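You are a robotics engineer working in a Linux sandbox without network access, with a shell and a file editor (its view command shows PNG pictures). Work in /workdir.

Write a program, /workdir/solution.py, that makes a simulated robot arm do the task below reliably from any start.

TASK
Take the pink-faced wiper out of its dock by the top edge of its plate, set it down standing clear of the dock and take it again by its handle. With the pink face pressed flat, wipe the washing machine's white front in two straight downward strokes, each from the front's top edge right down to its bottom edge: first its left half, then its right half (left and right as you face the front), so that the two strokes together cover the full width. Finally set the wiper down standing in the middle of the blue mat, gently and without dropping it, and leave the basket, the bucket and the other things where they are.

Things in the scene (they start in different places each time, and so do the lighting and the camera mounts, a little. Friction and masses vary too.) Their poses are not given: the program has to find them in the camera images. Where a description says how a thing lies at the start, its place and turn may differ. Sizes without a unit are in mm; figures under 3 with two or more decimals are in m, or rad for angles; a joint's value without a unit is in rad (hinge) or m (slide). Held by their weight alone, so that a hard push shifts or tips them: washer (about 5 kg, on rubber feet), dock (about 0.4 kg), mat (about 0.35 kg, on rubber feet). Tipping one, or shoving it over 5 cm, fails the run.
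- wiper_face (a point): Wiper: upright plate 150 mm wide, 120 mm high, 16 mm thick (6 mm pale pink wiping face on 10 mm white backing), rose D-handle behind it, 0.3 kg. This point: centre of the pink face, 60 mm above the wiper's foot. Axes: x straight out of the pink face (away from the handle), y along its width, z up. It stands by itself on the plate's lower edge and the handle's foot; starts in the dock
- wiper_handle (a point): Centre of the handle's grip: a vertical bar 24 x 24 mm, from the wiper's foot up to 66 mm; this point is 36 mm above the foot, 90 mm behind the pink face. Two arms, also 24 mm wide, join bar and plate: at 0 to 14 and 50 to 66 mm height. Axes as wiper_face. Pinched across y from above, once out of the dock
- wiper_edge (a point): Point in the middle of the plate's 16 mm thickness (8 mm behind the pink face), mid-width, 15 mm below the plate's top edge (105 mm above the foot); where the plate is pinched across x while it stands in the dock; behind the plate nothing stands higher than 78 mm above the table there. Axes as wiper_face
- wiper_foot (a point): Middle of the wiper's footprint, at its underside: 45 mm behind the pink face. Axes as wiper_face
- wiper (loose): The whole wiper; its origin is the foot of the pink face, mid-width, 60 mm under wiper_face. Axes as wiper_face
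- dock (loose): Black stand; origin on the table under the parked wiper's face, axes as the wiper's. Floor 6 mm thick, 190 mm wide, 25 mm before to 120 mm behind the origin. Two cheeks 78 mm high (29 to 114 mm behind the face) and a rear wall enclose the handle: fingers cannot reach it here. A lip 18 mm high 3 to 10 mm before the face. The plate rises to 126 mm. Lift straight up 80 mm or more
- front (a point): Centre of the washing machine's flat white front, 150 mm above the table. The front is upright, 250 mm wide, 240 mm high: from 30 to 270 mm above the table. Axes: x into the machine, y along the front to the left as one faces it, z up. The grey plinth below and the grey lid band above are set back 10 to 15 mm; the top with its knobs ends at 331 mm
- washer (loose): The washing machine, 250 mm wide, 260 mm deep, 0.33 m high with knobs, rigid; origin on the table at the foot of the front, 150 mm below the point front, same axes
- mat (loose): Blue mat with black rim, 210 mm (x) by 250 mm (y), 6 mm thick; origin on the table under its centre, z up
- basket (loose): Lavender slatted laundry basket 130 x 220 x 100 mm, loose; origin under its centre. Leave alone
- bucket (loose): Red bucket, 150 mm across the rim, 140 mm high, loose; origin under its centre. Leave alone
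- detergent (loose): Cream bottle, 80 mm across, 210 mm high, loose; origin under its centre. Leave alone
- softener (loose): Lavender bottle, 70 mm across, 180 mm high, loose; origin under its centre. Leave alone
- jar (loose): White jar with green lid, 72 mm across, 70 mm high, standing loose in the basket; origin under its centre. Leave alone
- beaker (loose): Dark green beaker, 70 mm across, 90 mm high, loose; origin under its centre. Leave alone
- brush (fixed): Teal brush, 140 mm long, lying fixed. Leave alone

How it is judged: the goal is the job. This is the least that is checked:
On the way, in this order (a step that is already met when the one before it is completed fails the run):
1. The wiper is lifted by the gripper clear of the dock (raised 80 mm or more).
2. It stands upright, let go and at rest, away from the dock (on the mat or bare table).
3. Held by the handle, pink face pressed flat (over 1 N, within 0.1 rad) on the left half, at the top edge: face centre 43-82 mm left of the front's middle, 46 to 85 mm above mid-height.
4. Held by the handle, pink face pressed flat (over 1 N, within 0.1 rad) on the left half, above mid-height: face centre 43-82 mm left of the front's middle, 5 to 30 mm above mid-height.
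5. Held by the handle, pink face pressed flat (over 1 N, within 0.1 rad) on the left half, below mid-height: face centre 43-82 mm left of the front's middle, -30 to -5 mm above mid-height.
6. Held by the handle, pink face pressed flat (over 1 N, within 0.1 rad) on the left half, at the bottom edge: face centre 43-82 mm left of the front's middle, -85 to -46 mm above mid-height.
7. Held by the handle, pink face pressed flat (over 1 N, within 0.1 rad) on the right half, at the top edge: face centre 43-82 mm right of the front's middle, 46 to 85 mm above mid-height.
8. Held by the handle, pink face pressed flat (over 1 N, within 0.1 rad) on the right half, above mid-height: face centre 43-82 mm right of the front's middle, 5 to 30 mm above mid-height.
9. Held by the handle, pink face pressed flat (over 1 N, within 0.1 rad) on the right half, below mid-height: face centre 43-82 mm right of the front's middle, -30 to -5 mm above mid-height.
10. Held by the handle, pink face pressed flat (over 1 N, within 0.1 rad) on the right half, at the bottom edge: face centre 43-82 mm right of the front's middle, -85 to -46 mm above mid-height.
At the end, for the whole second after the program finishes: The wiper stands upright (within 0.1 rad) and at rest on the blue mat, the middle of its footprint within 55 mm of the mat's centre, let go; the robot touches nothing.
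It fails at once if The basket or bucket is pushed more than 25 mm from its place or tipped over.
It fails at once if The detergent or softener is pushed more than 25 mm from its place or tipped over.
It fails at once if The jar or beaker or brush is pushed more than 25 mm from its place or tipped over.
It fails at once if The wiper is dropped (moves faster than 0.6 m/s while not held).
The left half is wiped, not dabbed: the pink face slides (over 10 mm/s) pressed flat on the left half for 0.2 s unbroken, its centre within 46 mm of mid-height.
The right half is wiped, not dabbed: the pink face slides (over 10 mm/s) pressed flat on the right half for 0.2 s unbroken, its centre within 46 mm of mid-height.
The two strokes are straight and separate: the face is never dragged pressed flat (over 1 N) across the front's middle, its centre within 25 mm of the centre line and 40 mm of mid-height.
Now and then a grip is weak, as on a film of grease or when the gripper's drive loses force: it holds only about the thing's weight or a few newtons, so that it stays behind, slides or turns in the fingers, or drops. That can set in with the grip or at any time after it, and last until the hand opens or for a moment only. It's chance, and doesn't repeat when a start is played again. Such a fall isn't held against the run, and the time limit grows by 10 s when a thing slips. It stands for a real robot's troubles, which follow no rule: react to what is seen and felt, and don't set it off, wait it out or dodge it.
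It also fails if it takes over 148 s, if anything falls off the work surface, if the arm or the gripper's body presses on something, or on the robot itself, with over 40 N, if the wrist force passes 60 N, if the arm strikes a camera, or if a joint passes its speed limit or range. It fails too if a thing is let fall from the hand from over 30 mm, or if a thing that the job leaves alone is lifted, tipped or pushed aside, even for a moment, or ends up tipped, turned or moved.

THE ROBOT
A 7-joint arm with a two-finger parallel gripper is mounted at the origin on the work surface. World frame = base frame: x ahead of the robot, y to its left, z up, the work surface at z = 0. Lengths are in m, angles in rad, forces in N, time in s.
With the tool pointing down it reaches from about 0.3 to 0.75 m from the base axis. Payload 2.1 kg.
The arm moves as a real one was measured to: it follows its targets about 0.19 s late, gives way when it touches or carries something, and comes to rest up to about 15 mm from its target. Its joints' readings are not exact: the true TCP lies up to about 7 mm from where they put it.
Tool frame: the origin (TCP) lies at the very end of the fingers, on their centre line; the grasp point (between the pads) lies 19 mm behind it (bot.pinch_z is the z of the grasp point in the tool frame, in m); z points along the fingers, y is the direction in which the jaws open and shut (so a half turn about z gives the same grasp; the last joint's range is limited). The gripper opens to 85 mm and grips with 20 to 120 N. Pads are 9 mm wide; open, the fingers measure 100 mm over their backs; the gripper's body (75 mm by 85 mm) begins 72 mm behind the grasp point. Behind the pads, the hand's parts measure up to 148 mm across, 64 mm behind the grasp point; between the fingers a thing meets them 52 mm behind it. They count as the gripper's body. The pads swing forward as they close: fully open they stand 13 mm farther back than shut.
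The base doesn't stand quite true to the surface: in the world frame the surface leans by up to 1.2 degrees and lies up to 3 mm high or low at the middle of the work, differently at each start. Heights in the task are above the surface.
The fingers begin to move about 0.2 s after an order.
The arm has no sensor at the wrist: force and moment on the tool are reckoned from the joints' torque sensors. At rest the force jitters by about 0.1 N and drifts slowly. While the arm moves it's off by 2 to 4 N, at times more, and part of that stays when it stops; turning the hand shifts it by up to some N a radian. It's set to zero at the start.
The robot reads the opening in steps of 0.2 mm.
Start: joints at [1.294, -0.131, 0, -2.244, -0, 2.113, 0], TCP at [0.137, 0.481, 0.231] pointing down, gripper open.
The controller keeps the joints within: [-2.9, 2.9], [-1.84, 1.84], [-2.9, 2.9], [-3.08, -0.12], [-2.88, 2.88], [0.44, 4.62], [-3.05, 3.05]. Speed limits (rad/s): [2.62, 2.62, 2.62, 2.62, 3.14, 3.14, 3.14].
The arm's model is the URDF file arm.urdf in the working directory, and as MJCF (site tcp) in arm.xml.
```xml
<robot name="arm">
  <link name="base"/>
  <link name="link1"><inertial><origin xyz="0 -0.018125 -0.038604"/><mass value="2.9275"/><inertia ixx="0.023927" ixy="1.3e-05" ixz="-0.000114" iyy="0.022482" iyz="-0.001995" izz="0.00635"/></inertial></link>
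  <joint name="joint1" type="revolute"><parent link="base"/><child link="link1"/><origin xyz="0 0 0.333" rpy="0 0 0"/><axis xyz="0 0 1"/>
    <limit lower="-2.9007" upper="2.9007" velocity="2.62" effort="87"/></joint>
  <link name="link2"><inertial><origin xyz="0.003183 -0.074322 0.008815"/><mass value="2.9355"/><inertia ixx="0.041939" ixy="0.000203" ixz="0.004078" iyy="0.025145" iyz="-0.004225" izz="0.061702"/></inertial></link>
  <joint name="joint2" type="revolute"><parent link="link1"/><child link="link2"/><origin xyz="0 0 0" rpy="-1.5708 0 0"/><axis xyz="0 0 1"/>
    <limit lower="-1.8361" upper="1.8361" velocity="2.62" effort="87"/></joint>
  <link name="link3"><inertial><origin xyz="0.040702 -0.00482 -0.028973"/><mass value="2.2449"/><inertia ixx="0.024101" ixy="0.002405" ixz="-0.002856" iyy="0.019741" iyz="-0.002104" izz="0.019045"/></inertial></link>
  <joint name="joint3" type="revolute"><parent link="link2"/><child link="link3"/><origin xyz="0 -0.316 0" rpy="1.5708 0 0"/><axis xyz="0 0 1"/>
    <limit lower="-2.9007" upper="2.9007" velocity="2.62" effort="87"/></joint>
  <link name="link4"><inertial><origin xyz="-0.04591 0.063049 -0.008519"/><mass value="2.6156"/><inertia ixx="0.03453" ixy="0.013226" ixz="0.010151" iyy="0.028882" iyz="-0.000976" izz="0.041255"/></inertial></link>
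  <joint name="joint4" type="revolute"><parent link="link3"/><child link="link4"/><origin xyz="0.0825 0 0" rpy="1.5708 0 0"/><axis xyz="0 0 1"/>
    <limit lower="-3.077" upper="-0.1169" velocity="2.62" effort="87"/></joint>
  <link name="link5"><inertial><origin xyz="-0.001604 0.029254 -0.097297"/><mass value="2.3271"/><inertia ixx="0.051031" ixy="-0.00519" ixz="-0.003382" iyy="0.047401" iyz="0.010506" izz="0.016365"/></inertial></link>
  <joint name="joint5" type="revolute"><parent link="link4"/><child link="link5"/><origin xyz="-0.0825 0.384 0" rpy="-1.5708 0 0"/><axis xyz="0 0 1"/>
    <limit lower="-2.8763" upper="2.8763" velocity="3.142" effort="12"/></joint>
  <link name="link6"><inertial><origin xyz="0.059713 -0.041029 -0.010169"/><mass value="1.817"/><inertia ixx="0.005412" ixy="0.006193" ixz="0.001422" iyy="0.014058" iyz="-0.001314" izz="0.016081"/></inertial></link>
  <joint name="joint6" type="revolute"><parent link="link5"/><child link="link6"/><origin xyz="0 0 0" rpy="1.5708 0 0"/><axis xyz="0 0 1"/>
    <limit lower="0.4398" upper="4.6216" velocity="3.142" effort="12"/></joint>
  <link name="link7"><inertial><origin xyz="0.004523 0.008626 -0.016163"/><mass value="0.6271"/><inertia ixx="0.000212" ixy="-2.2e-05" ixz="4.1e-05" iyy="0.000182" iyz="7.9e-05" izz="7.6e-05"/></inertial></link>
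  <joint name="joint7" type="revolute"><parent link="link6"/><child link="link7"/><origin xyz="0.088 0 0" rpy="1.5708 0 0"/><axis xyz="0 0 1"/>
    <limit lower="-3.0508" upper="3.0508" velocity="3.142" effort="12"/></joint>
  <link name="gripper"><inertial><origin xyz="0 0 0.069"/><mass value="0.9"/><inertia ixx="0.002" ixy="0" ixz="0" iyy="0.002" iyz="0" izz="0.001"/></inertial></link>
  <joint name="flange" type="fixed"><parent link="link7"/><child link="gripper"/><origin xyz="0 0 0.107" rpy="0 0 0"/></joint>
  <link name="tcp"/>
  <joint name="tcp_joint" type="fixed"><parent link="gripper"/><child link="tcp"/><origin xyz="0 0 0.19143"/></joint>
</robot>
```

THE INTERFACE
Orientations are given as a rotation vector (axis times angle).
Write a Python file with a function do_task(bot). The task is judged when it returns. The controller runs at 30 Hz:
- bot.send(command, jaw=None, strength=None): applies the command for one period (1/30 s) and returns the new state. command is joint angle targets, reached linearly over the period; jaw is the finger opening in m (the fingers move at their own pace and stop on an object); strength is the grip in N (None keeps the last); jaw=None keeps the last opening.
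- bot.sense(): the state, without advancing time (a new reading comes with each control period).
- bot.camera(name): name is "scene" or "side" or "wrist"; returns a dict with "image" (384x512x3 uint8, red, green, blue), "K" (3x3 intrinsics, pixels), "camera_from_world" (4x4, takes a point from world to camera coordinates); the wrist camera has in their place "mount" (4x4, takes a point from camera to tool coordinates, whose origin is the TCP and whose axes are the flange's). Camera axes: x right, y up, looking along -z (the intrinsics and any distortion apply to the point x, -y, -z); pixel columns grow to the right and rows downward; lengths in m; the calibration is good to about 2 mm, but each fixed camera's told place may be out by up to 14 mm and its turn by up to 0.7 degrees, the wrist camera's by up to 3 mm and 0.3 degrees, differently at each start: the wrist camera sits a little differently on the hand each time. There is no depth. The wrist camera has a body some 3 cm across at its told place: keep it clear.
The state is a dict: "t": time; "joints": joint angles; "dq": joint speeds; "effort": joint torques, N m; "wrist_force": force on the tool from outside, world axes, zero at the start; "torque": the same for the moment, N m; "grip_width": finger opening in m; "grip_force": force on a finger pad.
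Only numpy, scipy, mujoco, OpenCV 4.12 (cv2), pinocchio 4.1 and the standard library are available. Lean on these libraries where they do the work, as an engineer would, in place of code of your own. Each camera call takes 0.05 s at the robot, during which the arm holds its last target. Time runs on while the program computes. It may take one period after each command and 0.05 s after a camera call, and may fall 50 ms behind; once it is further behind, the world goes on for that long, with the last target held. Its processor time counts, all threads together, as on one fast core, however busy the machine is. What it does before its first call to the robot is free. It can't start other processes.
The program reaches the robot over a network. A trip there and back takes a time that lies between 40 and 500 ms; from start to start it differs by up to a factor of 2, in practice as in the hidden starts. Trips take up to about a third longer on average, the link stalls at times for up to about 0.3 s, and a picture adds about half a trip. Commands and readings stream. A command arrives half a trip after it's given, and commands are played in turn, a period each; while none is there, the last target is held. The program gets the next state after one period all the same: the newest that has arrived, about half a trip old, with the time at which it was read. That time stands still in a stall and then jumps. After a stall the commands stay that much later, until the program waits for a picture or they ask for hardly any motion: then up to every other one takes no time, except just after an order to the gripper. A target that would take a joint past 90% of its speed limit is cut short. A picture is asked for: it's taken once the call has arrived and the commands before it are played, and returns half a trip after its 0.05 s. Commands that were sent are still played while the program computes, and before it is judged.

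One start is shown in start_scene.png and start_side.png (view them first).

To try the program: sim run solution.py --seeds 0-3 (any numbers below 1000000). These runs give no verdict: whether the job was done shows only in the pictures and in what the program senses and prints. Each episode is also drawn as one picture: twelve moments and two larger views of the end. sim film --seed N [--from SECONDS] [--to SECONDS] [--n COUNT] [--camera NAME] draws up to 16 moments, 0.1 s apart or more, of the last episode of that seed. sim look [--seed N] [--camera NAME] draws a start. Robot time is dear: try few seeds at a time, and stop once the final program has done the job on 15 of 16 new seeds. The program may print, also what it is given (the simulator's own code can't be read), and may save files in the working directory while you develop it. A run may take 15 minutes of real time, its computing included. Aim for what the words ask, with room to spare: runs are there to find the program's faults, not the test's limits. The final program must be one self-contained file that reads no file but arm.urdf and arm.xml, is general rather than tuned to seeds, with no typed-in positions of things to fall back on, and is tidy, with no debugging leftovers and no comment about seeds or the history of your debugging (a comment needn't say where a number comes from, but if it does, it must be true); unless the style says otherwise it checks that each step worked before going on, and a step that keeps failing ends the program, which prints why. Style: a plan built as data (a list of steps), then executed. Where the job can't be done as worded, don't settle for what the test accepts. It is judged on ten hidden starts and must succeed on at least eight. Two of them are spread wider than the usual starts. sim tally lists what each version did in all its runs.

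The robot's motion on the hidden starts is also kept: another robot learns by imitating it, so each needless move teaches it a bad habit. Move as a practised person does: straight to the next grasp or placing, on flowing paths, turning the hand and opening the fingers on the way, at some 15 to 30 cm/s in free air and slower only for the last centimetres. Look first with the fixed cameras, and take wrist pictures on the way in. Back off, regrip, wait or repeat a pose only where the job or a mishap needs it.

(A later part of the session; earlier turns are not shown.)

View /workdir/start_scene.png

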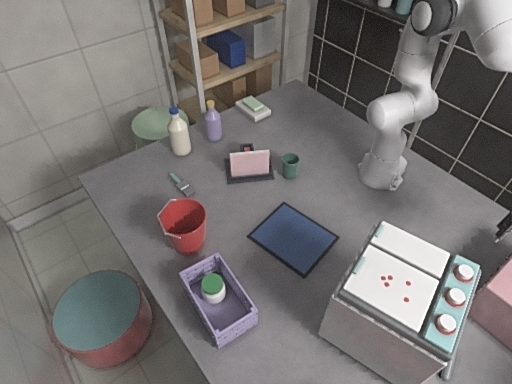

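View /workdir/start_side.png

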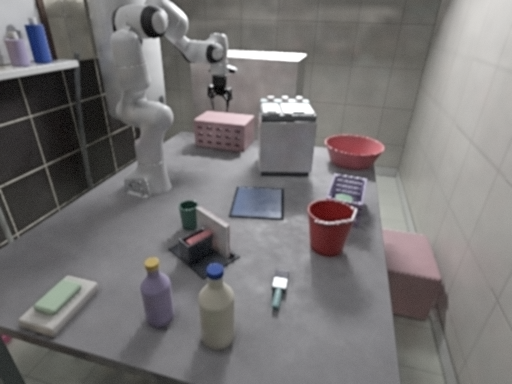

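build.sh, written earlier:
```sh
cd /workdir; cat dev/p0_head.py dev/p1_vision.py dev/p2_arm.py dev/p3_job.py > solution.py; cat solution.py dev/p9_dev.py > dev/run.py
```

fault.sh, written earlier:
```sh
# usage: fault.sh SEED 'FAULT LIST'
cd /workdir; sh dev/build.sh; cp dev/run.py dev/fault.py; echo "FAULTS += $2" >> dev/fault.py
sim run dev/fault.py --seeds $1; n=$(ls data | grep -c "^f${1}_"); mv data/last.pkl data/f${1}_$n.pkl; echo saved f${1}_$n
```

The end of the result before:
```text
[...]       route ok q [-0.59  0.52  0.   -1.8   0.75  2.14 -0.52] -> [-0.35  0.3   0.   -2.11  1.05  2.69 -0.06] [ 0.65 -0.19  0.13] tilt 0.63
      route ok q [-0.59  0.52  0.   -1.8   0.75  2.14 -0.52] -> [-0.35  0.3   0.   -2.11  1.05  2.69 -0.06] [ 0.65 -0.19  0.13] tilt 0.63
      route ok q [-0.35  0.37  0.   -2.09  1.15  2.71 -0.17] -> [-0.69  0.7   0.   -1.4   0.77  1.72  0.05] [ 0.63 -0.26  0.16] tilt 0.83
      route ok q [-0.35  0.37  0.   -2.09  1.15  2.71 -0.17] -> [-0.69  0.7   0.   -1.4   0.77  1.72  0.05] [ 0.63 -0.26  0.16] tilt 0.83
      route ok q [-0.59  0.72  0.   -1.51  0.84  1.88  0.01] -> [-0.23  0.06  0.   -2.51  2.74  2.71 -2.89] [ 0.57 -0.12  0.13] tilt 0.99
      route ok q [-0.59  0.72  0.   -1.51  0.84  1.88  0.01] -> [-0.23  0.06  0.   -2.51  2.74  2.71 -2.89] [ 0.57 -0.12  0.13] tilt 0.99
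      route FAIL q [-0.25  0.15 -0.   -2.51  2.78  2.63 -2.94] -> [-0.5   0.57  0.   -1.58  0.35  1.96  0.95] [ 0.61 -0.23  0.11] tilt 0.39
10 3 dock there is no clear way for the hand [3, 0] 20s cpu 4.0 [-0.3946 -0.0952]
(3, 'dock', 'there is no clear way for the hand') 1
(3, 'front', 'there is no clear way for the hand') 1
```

```bash
cd /workdir && python3 - <<'E'
import sys; sys.path.insert(0,'dev'); from ed import *
between('dev/p2_arm.py','    def solve(self','    def reaches','''    def solve(self, T, q, rounds=2):
        """Joints near q that put the tool at T.

        The elbow stays upright, but swings to spare joint 5 when the wrist straightens."""
        for _ in range(rounds):
            now = self.forward(q)
            J = self.jacobian(now[:3, 3])
            swing = np.linalg.svd(J)[2][-1] * [0, 0, 1, 0, 3 * max(q[5] - 2.45, 0) ** 2, 0, 0]
            J = np.vstack([J, 0.1 * swing / norm(swing)])
            miss = np.append(difference(T, now), -J[6] @ q)
            step = np.linalg.solve(J.T @ J + 1e-5 * np.eye(7), J.T @ miss)
            q = np.clip(q + step / max(1, np.abs(step).max() / 0.4), *(LIMITS + [0.08, -0.08]).T)
        return q

''')
sub('dev/p3_job.py',[("for rest in RESTS[:4]","for rest in RESTS"),
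("1.57, 2.0, 2.63, 3.1)]","1.57, 2.0, 2.63, 3.4)]"),
("(0.080, 1.57), (0.019, 2.3))])","(0.080, 1.57), (0.019, 2.3), (0.015, np.pi))])")])
E
sh dev/build.sh
cat > dev/mocks.sh <<'E'
cd /workdir; i=0; for r in "range(0,3)" "range(3,6)" "range(6,9)" "range(9,12)"; do i=$((i+1)); python3 dev/mock.py "$r" ${1:-0} > /tmp/mk_$i.txt 2>&1 & done; wait; cat /tmp/mk_*.txt | grep -v '^(' | grep -v ' ok ' ; cat /tmp/mk_*.txt | grep -v '^(' | grep -c ' ok '; cat /tmp/mk_*.txt | grep -o 'cpu [0-9.]*' | sort -k2 -n | tail -3
E
sh dev/mocks.sh
```

```text
0 4 front the wiper lies where the hand cannot take it [] 1s cpu 0.1 [-0.1138 -0.0186]
1 1 front there is no place to put the wiper down [1] 14s cpu 26.5 [-0.1264 -0.0303]
1 4 front the wiper lies where the hand cannot take it [] 1s cpu 0.1 [-0.1789 -0.0079]
1 4 dock the wiper will not stand [4, 1, 1, 1] 41s cpu 21.8 [-0.3651 -0.0844]
3 2 front there is no clear way for the hand [0] 17s cpu 2.1 [-0.08   -0.0747]
3 2 dock there is no clear way for the hand [0] 16s cpu 1.6 [-0.3249  0.0807]
3 4 front the wiper lies where the hand cannot take it [] 1s cpu 0.1 [-0.1139 -0.0187]
3 4 dock the wiper lies where the hand cannot take it [] 1s cpu 0.1 [-0.2153 -0.0162]
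5 4 front the wiper lies where the hand cannot take it [] 1s cpu 0.2 [-0.0971  0.0338]
6 2 front there is no clear way for the hand [0] 17s cpu 1.8 [-0.0799 -0.0746]
6 2 dock there is no clear way for the hand [0] 17s cpu 1.5 [-0.3434  0.0289]
6 4 front the wiper lies where the hand cannot take it [] 1s cpu 0.1 [-0.1061  0.0236]
8 4 front the wiper lies where the hand cannot take it [] 1s cpu 0.2 [-0.1384  0.0727]
8 4 dock the wiper lies where the hand cannot take it [] 1s cpu 0.2 [-0.2182 -0.0095]
9 4 front the wiper lies where the hand cannot take it [] 1s cpu 0.1 [-0.104   0.0241]
10 3 front there is no clear way for the hand [0] 11s cpu 6.2 [-0.1665  0.0602]
10 3 dock there is no clear way for the hand [3, 0] 19s cpu 4.8 [-0.4489 -0.0786]
10 4 front the wiper lies where the hand cannot take it [] 1s cpu 0.2 [-0.137   0.0474]
10 4 dock there is no clear way for the hand [3, 0] 24s cpu 6.6 [-0.4092 -0.0907]
11 4 front the wiper lies where the hand cannot take it [] 1s cpu 0.2 [-0.1792  0.0756]
11 4 dock the wiper will not stand [4, 1, 1, 0] 45s cpu 16.9 [-0.2188 -0.1377]
99
cpu 26.4
cpu 26.5
cpu 47.8
```

```bash
cd /workdir && (python3 dev/mock.py "[1]" 0 "[1]" > /tmp/a1 & python3 dev/mock.py "[3]" 0 "[2]" >/tmp/a2 & python3 dev/mock.py "[10]" 0 "[3]" > /tmp/a4; wait); for f in /tmp/a1 /tmp/a2  /tmp/a4; do uniq $f | head -16; echo; done
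```

```text
      route ok q [-0.03 -0.76 -0.   -2.39 -0.02  1.64  1.66] -> [-0.12 -0.72 -0.   -2.7  -0.02  1.99  1.57] [ 0.33 -0.04  0.25] tilt 0.00
      route ok q [-0.12 -0.72 -0.   -2.7  -0.02  1.99  1.57] -> [ 0.06 -0.58 -0.   -2.84 -0.    2.27  1.95] [0.33 0.02 0.16] tilt 0.02
      route ok q [ 0.07 -0.33 -0.   -2.93  0.01  2.61  1.94] -> [-0.07  0.25 -0.   -2.09  0.    2.35  0.03] [ 0.58 -0.04  0.11] tilt 0.02
      route ok q [-0.07  0.31  0.   -2.1   0.    2.42  0.03] -> [-0.09 -0.05  0.08 -2.86  0.14  3.53 -0.05] [ 0.53 -0.03  0.15] tilt 0.72
      route FAIL q [ 0.02  0.3  -0.07 -2.64  0.03  3.67  0.04] -> [-0.48  0.46 -0.   -2.06  0.85  1.96  0.63] [ 0.52 -0.06  0.06] tilt 0.87
      route FAIL q [ 0.02  0.3  -0.07 -2.64  0.03  3.67  0.04] -> [-0.4   0.73  0.   -1.57  0.53  1.61  0.53] [ 0.54 -0.06  0.06] tilt 0.87
      route FAIL q [ 0.02  0.3  -0.07 -2.64  0.03  3.67  0.04] -> [-0.51  0.38  0.   -2.19  0.85  1.98  0.57] [ 0.48 -0.06  0.06] tilt 0.87
      route FAIL q [ 0.02  0.3  -0.07 -2.64  0.03  3.67  0.04] -> [-0.55  0.5   0.   -1.99  0.79  1.91  0.62] [ 0.52 -0.1   0.06] tilt 0.87
      route FAIL q [ 0.02  0.3  -0.07 -2.64  0.03  3.67  0.04] -> [-0.46  0.55 -0.   -1.92  0.84  1.93  0.68] [ 0.56 -0.06  0.06] tilt 0.87
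      route FAIL q [ 0.02  0.3  -0.07 -2.64  0.03  3.67  0.04] -> [-0.24  0.07 -0.   -2.67  2.11  2.58  0.47] [ 0.5  -0.04  0.06] tilt 0.85
      route FAIL q [ 0.02  0.3  -0.07 -2.64  0.03  3.67  0.04] -> [-0.42  0.63  0.   -1.76  0.53  1.67  0.48] [ 0.5  -0.05  0.06] tilt 0.87
      route FAIL q [ 0.02  0.3  -0.07 -2.64  0.03  3.67  0.04] -> [-0.44  0.23  0.   -2.45  1.33  2.29  0.62] [ 0.51 -0.05  0.06] tilt 0.86
1 1 front there is no place to put the wiper down [1] 14s cpu 51.4 [-0.1239  0.0696]
      route ok q [-0.64 -0.14  0.   -1.87 -0.02  1.74  1.05] -> [-0.6  -0.05 -0.   -2.09 -0.02  2.06  1.08] [ 0.44 -0.3   0.25] tilt 0.00
      route ok q [-0.6  -0.05  0.   -2.09 -0.02  2.06  1.08] -> [-0.17  0.27  0.   -2.06 -0.71  1.92  2.35] [ 0.46 -0.24  0.14] tilt 0.71
      route ok q [-0.29  0.35 -0.   -2.15 -0.82  2.1   2.4 ] -> [-0.48  0.46 -0.   -2.06  0.85  1.96  0.63] [ 0.52 -0.06  0.06] tilt 0.87

      route ok q [ 0.19  0.33 -0.   -1.25 -0.02  1.6   1.58] -> [ 0.07  0.18 -0.   -1.8  -0.02  2.    1.47] [0.61 0.05 0.25] tilt 0.00
      route ok q [ 0.07  0.18 -0.   -1.8  -0.02  2.    1.47] -> [-0.34 -0.   -0.   -2.56  1.48  2.25 -1.66] [0.53 0.   0.16] tilt 1.00
      route ok q [-0.17  0.2   0.   -2.43  1.7   2.34 -1.76] -> [-0.45  0.58 -0.   -1.62  0.57  1.7   0.71] [ 0.58 -0.1   0.13] tilt 0.75
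      route ok q [-0.44  0.63  0.   -1.63  0.58  1.75  0.68] -> [ 0.11 -0.21 -0.27 -2.82  0.42  2.99  2.38] [ 0.46 -0.07  0.12] tilt 0.39
      route FAIL q [-0.97  0.23  0.73 -2.72 -0.08  3.27  2.75] -> [-0.1  -0.09  0.   -2.34  0.41  2.12  1.05] [0.47 0.04 0.19] tilt 0.38
3 2 front there is no clear way for the hand [0] 17s cpu 31.0 [-0.08   -0.0747]
      route ok q [-0.28  0.    0.   -1.7  -0.02  1.71  1.11] -> [-0.42 -0.01  0.   -2.05 -0.02  2.05  0.98] [ 0.5  -0.22  0.25] tilt 0.00
      route ok q [-0.42 -0.01 -0.   -2.05 -0.02  2.05  0.98] -> [-1.03  0.02  0.   -2.53  1.16  2.01 -1.71] [ 0.4  -0.24  0.15] tilt 1.00
      route ok q [-0.82  0.15  0.   -2.51  1.38  2.15 -1.8 ] -> [-0.45  0.58 -0.   -1.62  0.57  1.7   0.71] [ 0.58 -0.1   0.13] tilt 0.75
      route ok q [-0.44  0.63  0.   -1.63  0.58  1.75  0.68] -> [ 0.11 -0.21 -0.27 -2.82  0.42  2.99  2.38] [ 0.46 -0.07  0.12] tilt 0.39
      route FAIL q [-0.97  0.23  0.73 -2.72 -0.08  3.27  2.75] -> [-0.1  -0.09  0.   -2.34  0.41  2.12  1.05] [0.47 0.04 0.19] tilt 0.38
3 2 dock there is no clear way for the hand [0] 16s cpu 3.8 [-0.3249  0.0807]
(2, 'dock', 'there is no clear way for the hand') 1
(2, 'front', 'there is no clear way for the hand') 1

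      route ok q [ 0.2  -0.18 -0.   -1.9  -0.02  1.74  1.82] -> [ 0.05 -0.04  0.   -2.08 -0.02  2.06  1.67] [0.54 0.03 0.25] tilt 0.00
      route ok q [ 0.05 -0.04 -0.   -2.08 -0.02  2.06  1.67] -> [-0.3   0.82 -0.   -1.16  0.53  1.36 -0.23] [ 0.61 -0.02  0.16] tilt 0.84

Traceback (most recent call last):
  File "/workdir/dev/mock.py", line 46, in <module>
    j.overlook(); j.stand_up()
                  ~~~~~~~~~~^^
  File "/workdir/solution.py", line 1417, in stand_up
    self.move_to_one_of(self.onward_places(RESTS))
    ~~~~~~~~~~~~~~~~~~~^^^^^^^^^^^^^^^^^^^^^^^^^^^
  File "/workdir/solution.py", line 1359, in move_to_one_of
    room.route(self.arm, nudged(T, HOVER * Z) @ inverse(self.in_hand), self.in_hand,
    ~~~~~~~~~~^^^^^^^^^^^^^^^^^^^^^^^^^^^^^^^^^^^^^^^^^^^^^^^^^^^^^^^^^^^^^^^^^^^^^^
  File "/workdir/dev/mock.py", line 41, in rt
    print('      route',ok,'q',a.q.round(2),'->',KIN.posture(goal).round(2),goal[:3,3].round(2),'tilt %.2f'%tilt(goal))
                                                 ^^^^^^^^^^^^^^^^^^^^^^^
AttributeError: 'NoneType' object has no attribute 'round'
```

```bash
cd /workdir && python3 - <<'E'
import sys; sys.path.insert(0,'dev'); from ed import *
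between('dev/p2_arm.py','    def solve(self','    def reaches','''    def solve(self, T, q, rounds=2):
        """Joints near q that put the tool at T, with the elbow kept upright."""
        for _ in range(rounds):
            now = self.forward(q)
            J = np.vstack([self.jacobian(now[:3, 3]), 0.1 * np.eye(7)[2]])
            miss = np.append(difference(T, now), -0.1 * q[2])
            step = np.linalg.solve(J.T @ J + 1e-5 * np.eye(7), J.T @ miss)
            q = np.clip(q + step / max(1, np.abs(step).max() / 0.4), *(LIMITS + [0.08, -0.08]).T)
        return q

''')
sub('dev/p3_job.py',[("""        if any(q is None for q in postures):
            return np.inf
""","""        if any(q is None or not easy_wrist(q) for q in postures):
            return np.inf
"""),
('''def wiper_spheres(T):''','''def easy_wrist(q):
    """Whether the wrist is bent well away from straight, where joint 5 would whirl."""
    return q[5] < 2.85 and abs(q[4]) < 1.9


def wiper_spheres(T):''')])
sub('dev/mock.py',[("KIN.posture(goal).round(2)","np.round(KIN.posture(goal),2) if KIN.posture(goal) is not None else None")])
E
sh dev/build.sh; sh dev/mocks.sh
```

```text
0 0 front the wiper lies where the hand cannot take it [] 1s cpu 20.1 [-0.0913 -0.0324]
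0 4 front the wiper lies where the hand cannot take it [] 1s cpu 0.1 [-0.1138 -0.0186]
1 4 front the wiper lies where the hand cannot take it [] 1s cpu 0.1 [-0.1789 -0.0079]
3 4 front the wiper lies where the hand cannot take it [] 1s cpu 0.2 [-0.1139 -0.0187]
3 4 dock the wiper lies where the hand cannot take it [] 1s cpu 0.2 [-0.2153 -0.0162]
4 4 front the wiper lies where the hand cannot take it [] 1s cpu 0.1 [-0.179  -0.0079]
5 4 front the wiper lies where the hand cannot take it [] 1s cpu 0.2 [-0.0971  0.0338]
6 4 front the wiper lies where the hand cannot take it [] 1s cpu 0.1 [-0.1061  0.0236]
7 4 front the wiper lies where the hand cannot take it [] 1s cpu 0.2 [-0.1128 -0.0666]
8 4 front the wiper lies where the hand cannot take it [] 1s cpu 0.1 [-0.1384  0.0727]
8 4 dock the wiper lies where the hand cannot take it [] 1s cpu 0.2 [-0.2182 -0.0095]
9 0 front the wiper lies where the hand cannot take it [] 1s cpu 19.0 [-0.0913 -0.0323]
9 4 front the wiper lies where the hand cannot take it [] 1s cpu 0.2 [-0.104   0.0241]
10 4 front the wiper lies where the hand cannot take it [] 1s cpu 0.1 [-0.137   0.0474]
11 4 front the wiper lies where the hand cannot take it [] 1s cpu 0.2 [-0.1792  0.0756]
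105
cpu 21.8
cpu 23.2
cpu 23.7
```

```bash
cd /workdir && cat > /tmp/d.py <<'E'
import sys; sys.path.insert(0,'/workdir/dev'); from lib import *
for s in (0,9,3,1):
    d=load(f's{s}'); w=World({n:View(d[n]) for n in('scene','side')}); room=Room(w); print(s,w.x[3:6])
    for x in (-.002,-.02,-.05,-.1):
      for y in (-.0625,0,.0625):
        row=[]
        for h in (-.5,-.25,0,.25,.5):
            T=w[WASHER]@pose([x-abs(np.sin(h))*.075,y,0],h*Z); tool=T@HANDLE_GRIP.tool; c=room.cost(tool)
            if c<np.inf: row.append('ok  '); continue
            n=sum(room.cost(T@g.tool)<np.inf for g in RESCUE_GRIPS)
            g=room.gaps([placed_spheres(tool,OPEN_HAND)[4:]],True)[0]; q=KIN.posture(tool)
            row.append(('H%d'%g.argmin() if g.min()<.008 else 'R ' if q is None else 'W ' if not easy_wrist(q) else 'A%d'%room.gaps([forearm_spheres(q)])[0].argmin())+'%2d'%n)
        print('  ',x,y,row)
E
python3 /tmp/d.py
```

```text
0 [0.6252 0.2253 1.9274]
   -0.002 -0.0625 ['ok  ', 'ok  ', 'ok  ', 'R  0', 'R  4']
   -0.002 0 ['ok  ', 'ok  ', 'ok  ', 'ok  ', 'A1 2']
   -0.002 0.0625 ['ok  ', 'ok  ', 'ok  ', 'ok  ', 'ok  ']
   -0.02 -0.0625 ['ok  ', 'H3 0', 'ok  ', 'H3 0', 'H3 4']
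   -0.02 0 ['ok  ', 'ok  ', 'ok  ', 'ok  ', 'H3 4']
   -0.02 0.0625 ['ok  ', 'ok  ', 'ok  ', 'ok  ', 'ok  ']
   -0.05 -0.0625 ['H3 1', 'H3 0', 'H3 0', 'H3 0', 'H3 6']
   -0.05 0 ['ok  ', 'ok  ', 'ok  ', 'H3 0', 'H3 6']
   -0.05 0.0625 ['ok  ', 'ok  ', 'ok  ', 'ok  ', 'ok  ']
   -0.1 -0.0625 ['H3 2', 'H3 1', 'H3 1', 'H3 4', 'H3 4']
   -0.1 0 ['ok  ', 'ok  ', 'H3 2', 'H3 4', 'H3 6']
   -0.1 0.0625 ['ok  ', 'ok  ', 'ok  ', 'ok  ', 'ok  ']
9 [0.5709 0.1461 1.8406]
   -0.002 -0.0625 ['ok  ', 'H3 0', 'H3 0', 'H3 0', 'H3 2']
   -0.002 0 ['ok  ', 'ok  ', 'ok  ', 'ok  ', 'H3 2']
   -0.002 0.0625 ['ok  ', 'ok  ', 'ok  ', 'ok  ', 'ok  ']
   -0.02 -0.0625 ['ok  ', 'H3 0', 'H3 0', 'H3 0', 'H3 4']
   -0.02 0 ['ok  ', 'ok  ', 'ok  ', 'H3 0', 'H3 4']
   -0.02 0.0625 ['ok  ', 'ok  ', 'ok  ', 'ok  ', 'ok  ']
   -0.05 -0.0625 ['ok  ', 'H3 0', 'H3 0', 'H3 0', 'H3 6']
   -0.05 0 ['ok  ', 'ok  ', 'ok  ', 'H3 0', 'H3 6']
   -0.05 0.0625 ['ok  ', 'ok  ', 'ok  ', 'ok  ', 'ok  ']
   -0.1 -0.0625 ['H3 4', 'H3 1', 'H3 2', 'H3 4', 'H3 4']
   -0.1 0 ['ok  ', 'ok  ', 'ok  ', 'H3 4', 'H3 6']
   -0.1 0.0625 ['ok  ', 'ok  ', 'ok  ', 'ok  ', 'ok  ']
3 [0.5173 0.1512 1.7465]
   -0.002 -0.0625 ['ok  ', 'ok  ', 'ok  ', 'ok  ', 'ok  ']
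   -0.002 0 ['ok  ', 'ok  ', 'ok  ', 'ok  ', 'ok  ']
   -0.002 0.0625 ['ok  ', 'ok  ', 'ok  ', 'ok  ', 'ok  ']
   -0.02 -0.0625 ['ok  ', 'ok  ', 'ok  ', 'ok  ', 'ok  ']
   -0.02 0 ['ok  ', 'ok  ', 'ok  ', 'ok  ', 'ok  ']
   -0.02 0.0625 ['ok  ', 'ok  ', 'ok  ', 'ok  ', 'ok  ']
   -0.05 -0.0625 ['ok  ', 'ok  ', 'ok  ', 'ok  ', 'ok  ']
   -0.05 0 ['ok  ', 'ok  ', 'ok  ', 'ok  ', 'ok  ']
   -0.05 0.0625 ['ok  ', 'ok  ', 'ok  ', 'ok  ', 'ok  ']
   -0.1 -0.0625 ['ok  ', 'ok  ', 'ok  ', 'ok  ', 'ok  ']
   -0.1 0 ['ok  ', 'ok  ', 'ok  ', 'ok  ', 'ok  ']
   -0.1 0.0625 ['ok  ', 'ok  ', 'ok  ', 'ok  ', 'ok  ']
1 [0.4203 0.1561 1.456 ]
   -0.002 -0.0625 ['ok  ', 'ok  ', 'ok  ', 'ok  ', 'ok  ']
   -0.002 0 ['A1 7', 'ok  ', 'ok  ', 'ok  ', 'ok  ']
   -0.002 0.0625 ['R  4', 'A1 5', 'ok  ', 'ok  ', 'ok  ']
   -0.02 -0.0625 ['ok  ', 'ok  ', 'ok  ', 'ok  ', 'ok  ']
   -0.02 0 ['ok  ', 'ok  ', 'ok  ', 'ok  ', 'ok  ']
   -0.02 0.0625 ['R  5', 'A1 7', 'ok  ', 'ok  ', 'ok  ']
   -0.05 -0.0625 ['ok  ', 'ok  ', 'ok  ', 'ok  ', 'ok  ']
   -0.05 0 ['ok  ', 'ok  ', 'ok  ', 'ok  ', 'ok  ']
   -0.05 0.0625 ['R  6', 'ok  ', 'ok  ', 'ok  ', 'ok  ']
   -0.1 -0.0625 ['ok  ', 'ok  ', 'ok  ', 'ok  ', 'ok  ']
   -0.1 0 ['ok  ', 'ok  ', 'ok  ', 'ok  ', 'ok  ']
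   -0.1 0.0625 ['R  9', 'ok  ', 'ok  ', 'ok  ', 'ok  ']
```

```bash
cd /workdir && sed -i 's/for lean in (0.38, 0.65,/for lean in (0.1, 0.38, 0.65,/' dev/p3_job.py && sh dev/fault.sh 4 '[("lift it out and over the mat",1,24,0.018,22),("wipe the left half",1,55,0.026,25),("wipe the right half",1,75,0.026,25)]'
```

```text
seed 4: ran (28.82 s, 5.91 s of it while the program computed)
  peaks (forces smoothed over 0.04 s; joint_speed as a share of its limit): {'wrist_N': 4.47, 'joint_speed': 0.54}
  printed:
    0.0 washer [0.6227 0.1452 1.4949] mat [ 0.606  -0.128   2.6753] dock [ 0.3947 -0.2742  0.881 ] clutter 5
    5.9   wiper q=0.94 [ 0.0004 -0.     -0.0006 -0.0009 -0.0026 -0.0002]
    8.5 FAULT ('lift it out and over the mat', 1, 24, 0.018, 22)
    10.1 s: could not lift it out and over the mat: the wiper slipped out of the fingers
    10.1 > free the hand
    10.7 > find the wiper
    12.7   search q=0.58 (array([ 0.3624, -0.2971,  0.0035]), 'up', array([-0.0281, -0.0838,  0.9961]))
    12.7   search q=0.85 (array([0.2018, 0.5969, 0.1055]), 'up', array([ 0.4945,  0.0114, -0.8691]))
    12.7 s: could not find the wiper: the wiper is not to be seen under the hand
    12.7 > free the hand
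    12.7 > find the wiper
    20.1   search q=0.71 (array([0.5592, 0.7844, 0.0086]), 'up', array([-0.9862,  0.1287, -0.1042]))
    20.1 > stand the wiper up
    27.3   wiper q=0.11 [-0.0261 -0.0242 -0.0228  0.0012  0.0051  0.0337]
    27.3 s: could not stand the wiper up: the wiper is not where it should be
    27.3 > free the hand
    27.3 > find the wiper
    27.3 s: could not find the wiper: a pose is out of reach
    27.3 > free the hand
    27.3 > find the wiper
    27.3 s: could not find the wiper: a pose is out of reach
    27.3 > free the hand
    27.3 > find the wiper
    27.3 s: could not find the wiper: a pose is out of reach
    Stopped after 4 tries.
seed 4 drawn, picture: /workdir/pics/film_24_4.png
1 run
saved f4_0
```

```bash
cd /workdir && python3 dev/show.py f4_0; python3 - <<'E'
import sys; sys.path.insert(0,'dev'); from lib import *
L=load('f4_0'); grid([p[1]['image'][...,::-1].copy() for p in L['pics'][3:]],3)
E
```

View /workdir/pics/z.png

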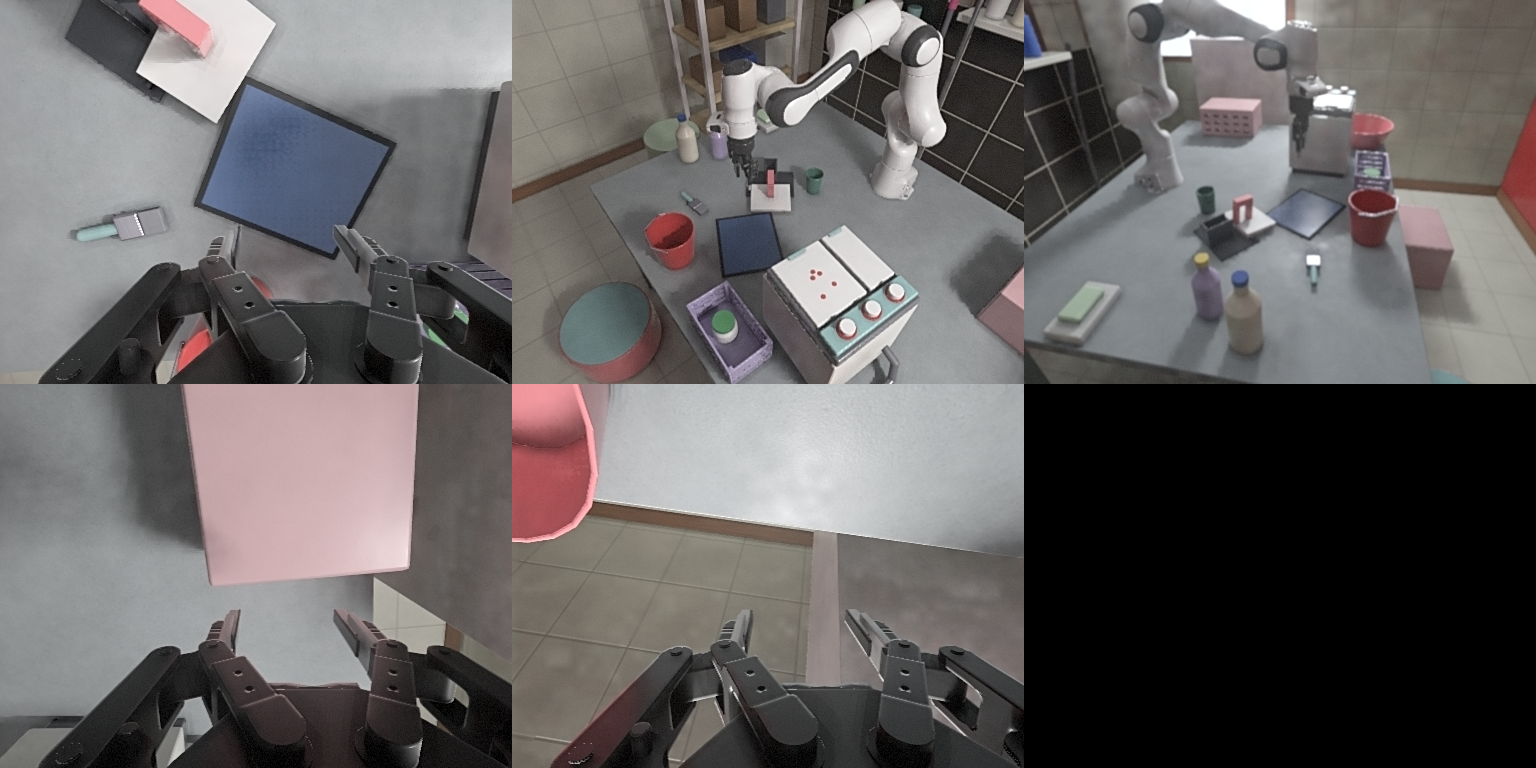

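```bash
cd /workdir && python3 - <<'E'
import sys; sys.path.insert(0,'dev'); from ed import *
sub('dev/p1_vision.py',[
('''def patches(view, camera, paint, height, others):
    """Middles of the largest patches of a paint around the arm, taken to lie at a height."""''',
'''def in_reach(points):
    return (norm(points[:, :2]) < 0.98) & (points[:, 0] > 0.15)


def patches(view, camera, paint, height, others, region):
    """Middles of the largest patches of a paint in a region, taken to lie at a height."""'''),
("near = (area >= 25) & (depth > 0) & (norm(points[:, :2]) < 0.98) & (points[:, 0] > 0.15)","near = (area >= 25) & (depth > 0) & region(points)"),
("def around_patches(cameras, paint, anchor, period, others):","def around_patches(cameras, paint, anchor, period, others, region=in_reach):"),
("patches(view, camera, paint, anchor[2], others)","patches(view, camera, paint, anchor[2], others, region)"),
])
between('dev/p1_vision.py','def search_wiper','def wiper_in_hand','''def search_wiper(cameras, expected, others):
    """The best match for a wiper that stands, leans or lies near the place expected."""
    def near(points):
        return norm((points - apply(expected, WIPER_MIDDLE))[:, :2]) < 0.3

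    def judged(quality, T):
        colour = colour_search(cameras, WIPER, [T], 0.002, others, 1)[0][0]
        return Match(quality + 0.5 * colour, quality, [T])

    matches = []
    for rest in RESTS + LEANS:
        starts = [T for paint, point in ((ROSE, HANDLE_MIDDLE), (PINK, FACE)) for T in
                  around_patches(cameras, paint, apply(rest, point), 2 * np.pi, others, near)]
        match = best_match(cameras, {WIPER: rest}, starts, others)
        if match.poses:
            matches.append(judged(match.quality, match.poses[0] @ rest))
    if not matches:
        return NO_MATCH
    matches.sort(key=merit)
    for _ in range(2):
        if max(matches, key=merit).quality < 0.8:
            matches += [judged(*refine_wiper(*cameras[0], match.poses[0], TILT_MOVES, others))
                        for match in matches[-3:]]
    best = max(matches, key=merit)
    return best._replace(poses=[right_way_up(*cameras[0], best.poses[0], expected, others)])


''')
E
sh dev/build.sh; cat > dev/t12.py <<'E'
from lib import *
ims=[]
for n,cases in (('f4_0',[([3],(.52,-.17)),([4,5],(.52,-.17)),([5,4],(.52,-.17)),([6],(.3,.6))]),('f2_0',[([3],(.6,-.26)),([10],(.43,-.1)),([15],(.33,.15)),([19],(.45,-.05))])):
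    L=load(n); W=World({p[0]:view(p) for p in L['pics'][:2]})
    for idx,xy in cases:
        vs={L['pics'][i][0]:view(L['pics'][i]) for i in idx}; o=W.bodies()
        if 'wrist' in vs: v=vs['wrist']; cams=[(v,v.pose)]; o={**o,hand_outline(L['pics'][idx[0]][2]['grip_width']):v.tool}
        else: cams=W.cameras(vs)
        t=time.time(); m=search_wiper(cams,pose([*xy,0]),o); print(n,idx,'%.2f %.2f'%m[:2],m.poses and (m.poses[0][:3,3],m.poses[0][2,:3]),'%.1fs'%(time.time()-t))
        if m.poses: ims.append(draw(cams[0][0],seen_from(cams[0][1],{WIPER:m.poses[0]}),1,r=10))
grid(ims,4)
E
python3 dev/t12.py
```

View /workdir/pics/z.png

```text
f4_0 [3] 1.13 0.89 (array([ 0.3952, -0.2759,  0.0214]), array([-0.9936, -0.0045, -0.1126])) 2.0s
f4_0 [4, 5] 1.08 0.83 (array([ 0.3826, -0.2858,  0.0168]), array([-0.9913,  0.0217, -0.1297])) 3.1s
f4_0 [5, 4] 0.71 0.62 (array([ 0.3797, -0.2623,  0.0094]), array([-0.991 ,  0.0121, -0.1336])) 4.6s
f4_0 [6] 0.58 0.45 (array([0.1372, 0.6908, 0.0616]), array([0.7995, 0.5497, 0.2421])) 1.4s
f2_0 [3] 1.34 0.89 (array([ 0.6118, -0.266 ,  0.0001]), array([ 0.0069, -0.0057,  1.    ])) 1.9s
f2_0 [10] 1.30 0.94 (array([ 0.4359, -0.1274,  0.0084]), array([-0.9999, -0.0066, -0.0091])) 2.0s
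f2_0 [15] 1.32 0.88 (array([0.2518, 0.1556, 0.0713]), array([ 0.5974, -0.8019, -0.0096])) 1.4s
f2_0 [19] 1.41 0.93 (array([ 0.4579, -0.0573,  0.1172]), array([ 0.5335,  0.0106, -0.8457])) 1.4s
```

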